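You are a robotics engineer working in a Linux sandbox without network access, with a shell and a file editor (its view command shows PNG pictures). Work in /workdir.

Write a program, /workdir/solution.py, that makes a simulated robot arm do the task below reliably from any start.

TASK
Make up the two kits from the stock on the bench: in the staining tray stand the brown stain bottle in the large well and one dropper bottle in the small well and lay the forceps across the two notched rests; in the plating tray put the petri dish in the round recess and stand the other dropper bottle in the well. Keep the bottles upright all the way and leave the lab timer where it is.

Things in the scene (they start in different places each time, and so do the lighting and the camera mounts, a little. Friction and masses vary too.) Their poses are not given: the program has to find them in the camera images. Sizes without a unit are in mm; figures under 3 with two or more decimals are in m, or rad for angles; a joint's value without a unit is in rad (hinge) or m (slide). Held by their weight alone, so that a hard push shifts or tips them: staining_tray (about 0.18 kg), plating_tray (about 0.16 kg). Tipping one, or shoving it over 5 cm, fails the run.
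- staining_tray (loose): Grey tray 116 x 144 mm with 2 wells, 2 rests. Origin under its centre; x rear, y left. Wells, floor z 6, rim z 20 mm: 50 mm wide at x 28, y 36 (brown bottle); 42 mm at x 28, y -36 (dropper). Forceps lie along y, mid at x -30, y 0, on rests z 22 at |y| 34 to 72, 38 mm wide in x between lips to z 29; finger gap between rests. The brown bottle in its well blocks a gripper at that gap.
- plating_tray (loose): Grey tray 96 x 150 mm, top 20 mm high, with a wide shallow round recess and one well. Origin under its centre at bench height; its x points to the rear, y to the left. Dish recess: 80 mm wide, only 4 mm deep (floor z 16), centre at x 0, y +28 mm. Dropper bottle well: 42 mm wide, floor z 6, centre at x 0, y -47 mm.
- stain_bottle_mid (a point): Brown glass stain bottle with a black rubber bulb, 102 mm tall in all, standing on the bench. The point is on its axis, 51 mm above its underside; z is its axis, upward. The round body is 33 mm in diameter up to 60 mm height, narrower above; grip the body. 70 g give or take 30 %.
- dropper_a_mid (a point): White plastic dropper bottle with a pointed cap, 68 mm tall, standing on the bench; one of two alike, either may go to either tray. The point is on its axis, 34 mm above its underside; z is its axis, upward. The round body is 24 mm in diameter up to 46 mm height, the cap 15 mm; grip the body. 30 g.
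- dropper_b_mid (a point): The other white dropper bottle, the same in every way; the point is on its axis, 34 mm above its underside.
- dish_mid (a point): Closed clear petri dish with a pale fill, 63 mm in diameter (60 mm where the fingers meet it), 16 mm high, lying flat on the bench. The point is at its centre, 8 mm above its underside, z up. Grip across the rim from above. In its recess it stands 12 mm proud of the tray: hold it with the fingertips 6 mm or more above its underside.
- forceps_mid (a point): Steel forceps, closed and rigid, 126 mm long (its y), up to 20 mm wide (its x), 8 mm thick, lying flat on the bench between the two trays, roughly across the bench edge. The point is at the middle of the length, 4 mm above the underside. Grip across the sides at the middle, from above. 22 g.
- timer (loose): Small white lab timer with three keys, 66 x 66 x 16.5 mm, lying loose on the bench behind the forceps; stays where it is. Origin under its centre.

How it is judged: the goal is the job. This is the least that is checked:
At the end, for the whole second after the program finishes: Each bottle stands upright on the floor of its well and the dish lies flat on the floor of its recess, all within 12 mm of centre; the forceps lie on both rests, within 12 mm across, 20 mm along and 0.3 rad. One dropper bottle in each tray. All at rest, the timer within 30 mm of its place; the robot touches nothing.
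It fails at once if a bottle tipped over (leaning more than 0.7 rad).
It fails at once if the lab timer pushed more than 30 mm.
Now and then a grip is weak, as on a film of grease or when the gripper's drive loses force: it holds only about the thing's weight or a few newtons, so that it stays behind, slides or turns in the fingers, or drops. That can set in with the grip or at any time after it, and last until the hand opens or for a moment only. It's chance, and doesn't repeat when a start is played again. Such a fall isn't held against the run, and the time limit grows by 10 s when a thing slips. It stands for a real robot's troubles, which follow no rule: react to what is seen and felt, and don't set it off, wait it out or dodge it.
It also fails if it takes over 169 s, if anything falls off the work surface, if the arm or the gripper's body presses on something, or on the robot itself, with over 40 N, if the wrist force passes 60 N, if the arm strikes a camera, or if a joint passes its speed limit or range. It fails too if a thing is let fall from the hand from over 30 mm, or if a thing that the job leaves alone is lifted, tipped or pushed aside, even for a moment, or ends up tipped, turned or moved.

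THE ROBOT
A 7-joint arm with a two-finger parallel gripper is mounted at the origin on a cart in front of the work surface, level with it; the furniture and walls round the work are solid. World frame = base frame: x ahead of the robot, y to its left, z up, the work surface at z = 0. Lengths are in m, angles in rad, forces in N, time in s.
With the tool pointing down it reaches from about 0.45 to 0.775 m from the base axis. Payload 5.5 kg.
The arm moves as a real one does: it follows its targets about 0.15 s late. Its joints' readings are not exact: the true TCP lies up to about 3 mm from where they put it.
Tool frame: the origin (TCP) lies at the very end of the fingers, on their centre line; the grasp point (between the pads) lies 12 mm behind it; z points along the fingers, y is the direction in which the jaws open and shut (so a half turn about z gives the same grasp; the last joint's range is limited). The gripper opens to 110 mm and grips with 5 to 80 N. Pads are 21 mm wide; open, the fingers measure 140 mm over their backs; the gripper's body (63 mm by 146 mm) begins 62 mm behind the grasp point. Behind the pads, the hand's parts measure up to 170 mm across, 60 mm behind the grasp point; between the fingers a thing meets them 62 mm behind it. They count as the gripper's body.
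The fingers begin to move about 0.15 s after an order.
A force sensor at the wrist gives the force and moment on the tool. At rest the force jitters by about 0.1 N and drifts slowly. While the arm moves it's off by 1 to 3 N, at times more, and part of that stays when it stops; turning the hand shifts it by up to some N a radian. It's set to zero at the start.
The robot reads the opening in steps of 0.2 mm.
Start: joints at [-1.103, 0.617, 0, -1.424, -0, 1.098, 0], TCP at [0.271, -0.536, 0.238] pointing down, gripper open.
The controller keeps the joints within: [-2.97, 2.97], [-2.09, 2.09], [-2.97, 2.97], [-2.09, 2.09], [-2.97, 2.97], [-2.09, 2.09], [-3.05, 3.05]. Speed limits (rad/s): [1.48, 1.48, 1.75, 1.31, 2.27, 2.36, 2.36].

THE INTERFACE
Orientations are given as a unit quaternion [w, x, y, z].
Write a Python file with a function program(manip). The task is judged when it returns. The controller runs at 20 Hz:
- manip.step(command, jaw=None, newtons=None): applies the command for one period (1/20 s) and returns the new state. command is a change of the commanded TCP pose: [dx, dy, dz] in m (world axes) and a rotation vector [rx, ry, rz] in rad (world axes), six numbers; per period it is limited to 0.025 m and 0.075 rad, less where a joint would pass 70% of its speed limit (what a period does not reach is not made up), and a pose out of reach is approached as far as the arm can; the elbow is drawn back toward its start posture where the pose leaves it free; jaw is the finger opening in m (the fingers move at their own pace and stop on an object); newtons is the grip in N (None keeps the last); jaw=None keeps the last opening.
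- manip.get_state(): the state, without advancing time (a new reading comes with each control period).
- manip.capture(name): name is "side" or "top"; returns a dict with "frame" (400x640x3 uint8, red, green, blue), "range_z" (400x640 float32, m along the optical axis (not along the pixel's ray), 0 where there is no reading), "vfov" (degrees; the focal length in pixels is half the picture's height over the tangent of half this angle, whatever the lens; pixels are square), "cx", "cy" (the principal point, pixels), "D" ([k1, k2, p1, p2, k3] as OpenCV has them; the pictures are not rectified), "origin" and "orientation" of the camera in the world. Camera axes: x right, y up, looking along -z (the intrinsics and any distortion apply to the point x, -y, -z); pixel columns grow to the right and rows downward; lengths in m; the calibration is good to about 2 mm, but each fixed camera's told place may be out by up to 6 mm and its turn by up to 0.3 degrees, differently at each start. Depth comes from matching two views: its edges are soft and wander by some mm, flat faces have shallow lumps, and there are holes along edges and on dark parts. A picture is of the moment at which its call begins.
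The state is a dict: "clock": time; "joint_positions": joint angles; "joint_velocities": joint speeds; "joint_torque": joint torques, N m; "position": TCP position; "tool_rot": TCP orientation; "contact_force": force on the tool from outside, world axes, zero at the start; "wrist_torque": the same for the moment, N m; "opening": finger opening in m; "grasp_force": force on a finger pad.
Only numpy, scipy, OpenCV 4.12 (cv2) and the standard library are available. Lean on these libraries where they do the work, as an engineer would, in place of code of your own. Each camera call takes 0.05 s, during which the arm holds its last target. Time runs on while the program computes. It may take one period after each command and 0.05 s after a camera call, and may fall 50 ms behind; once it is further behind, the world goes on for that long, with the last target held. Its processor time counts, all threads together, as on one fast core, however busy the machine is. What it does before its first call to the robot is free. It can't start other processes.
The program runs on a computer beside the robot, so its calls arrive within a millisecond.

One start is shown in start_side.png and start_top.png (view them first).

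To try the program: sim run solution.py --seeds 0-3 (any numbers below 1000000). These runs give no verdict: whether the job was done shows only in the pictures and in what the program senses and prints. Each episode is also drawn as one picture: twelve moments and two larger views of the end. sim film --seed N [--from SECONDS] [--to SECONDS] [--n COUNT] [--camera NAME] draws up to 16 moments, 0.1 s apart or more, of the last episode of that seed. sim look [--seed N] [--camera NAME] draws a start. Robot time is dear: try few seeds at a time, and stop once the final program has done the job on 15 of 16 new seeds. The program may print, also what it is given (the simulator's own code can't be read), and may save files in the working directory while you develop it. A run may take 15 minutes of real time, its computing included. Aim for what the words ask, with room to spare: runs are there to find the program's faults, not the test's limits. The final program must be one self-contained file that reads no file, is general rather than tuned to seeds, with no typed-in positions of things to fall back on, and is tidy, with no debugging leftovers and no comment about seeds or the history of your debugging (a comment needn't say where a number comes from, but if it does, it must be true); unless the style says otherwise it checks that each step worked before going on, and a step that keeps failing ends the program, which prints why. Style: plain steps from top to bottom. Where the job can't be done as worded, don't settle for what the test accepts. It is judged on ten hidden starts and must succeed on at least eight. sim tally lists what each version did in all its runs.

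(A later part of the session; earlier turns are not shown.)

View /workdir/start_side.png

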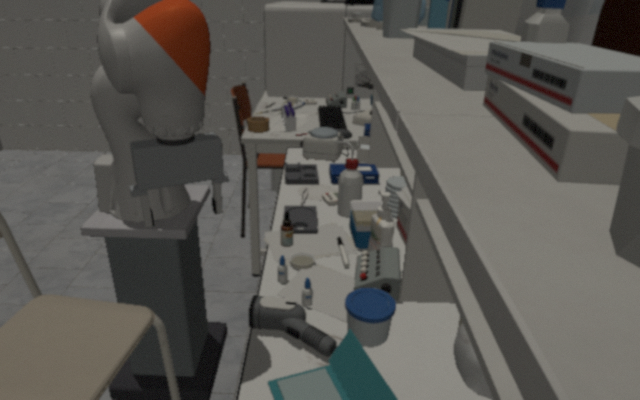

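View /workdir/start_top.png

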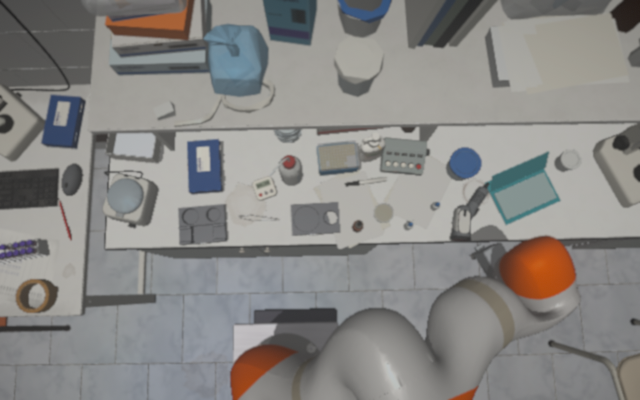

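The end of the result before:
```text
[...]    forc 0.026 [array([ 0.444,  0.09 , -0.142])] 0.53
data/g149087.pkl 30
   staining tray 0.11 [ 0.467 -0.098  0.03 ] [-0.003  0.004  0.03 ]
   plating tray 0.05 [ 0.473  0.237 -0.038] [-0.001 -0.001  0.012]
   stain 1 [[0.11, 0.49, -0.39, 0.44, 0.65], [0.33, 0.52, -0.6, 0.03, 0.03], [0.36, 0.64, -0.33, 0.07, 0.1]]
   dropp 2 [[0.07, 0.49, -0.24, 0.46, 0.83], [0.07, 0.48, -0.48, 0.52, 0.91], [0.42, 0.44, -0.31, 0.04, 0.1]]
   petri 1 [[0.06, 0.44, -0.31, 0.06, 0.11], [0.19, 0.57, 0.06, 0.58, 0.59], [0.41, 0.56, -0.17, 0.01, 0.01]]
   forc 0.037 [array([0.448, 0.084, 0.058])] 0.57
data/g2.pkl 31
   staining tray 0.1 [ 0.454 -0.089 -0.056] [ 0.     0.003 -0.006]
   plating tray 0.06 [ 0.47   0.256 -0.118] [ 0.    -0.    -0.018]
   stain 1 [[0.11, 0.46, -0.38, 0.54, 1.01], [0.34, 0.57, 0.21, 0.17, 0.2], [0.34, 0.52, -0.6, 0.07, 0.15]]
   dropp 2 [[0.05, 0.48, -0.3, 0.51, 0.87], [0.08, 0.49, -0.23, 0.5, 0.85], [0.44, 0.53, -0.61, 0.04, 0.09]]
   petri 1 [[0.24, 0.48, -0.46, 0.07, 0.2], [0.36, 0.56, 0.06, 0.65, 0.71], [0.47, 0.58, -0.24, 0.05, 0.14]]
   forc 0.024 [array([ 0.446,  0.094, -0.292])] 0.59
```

View /workdir/pics/d0.png

View /workdir/pics/d1.png

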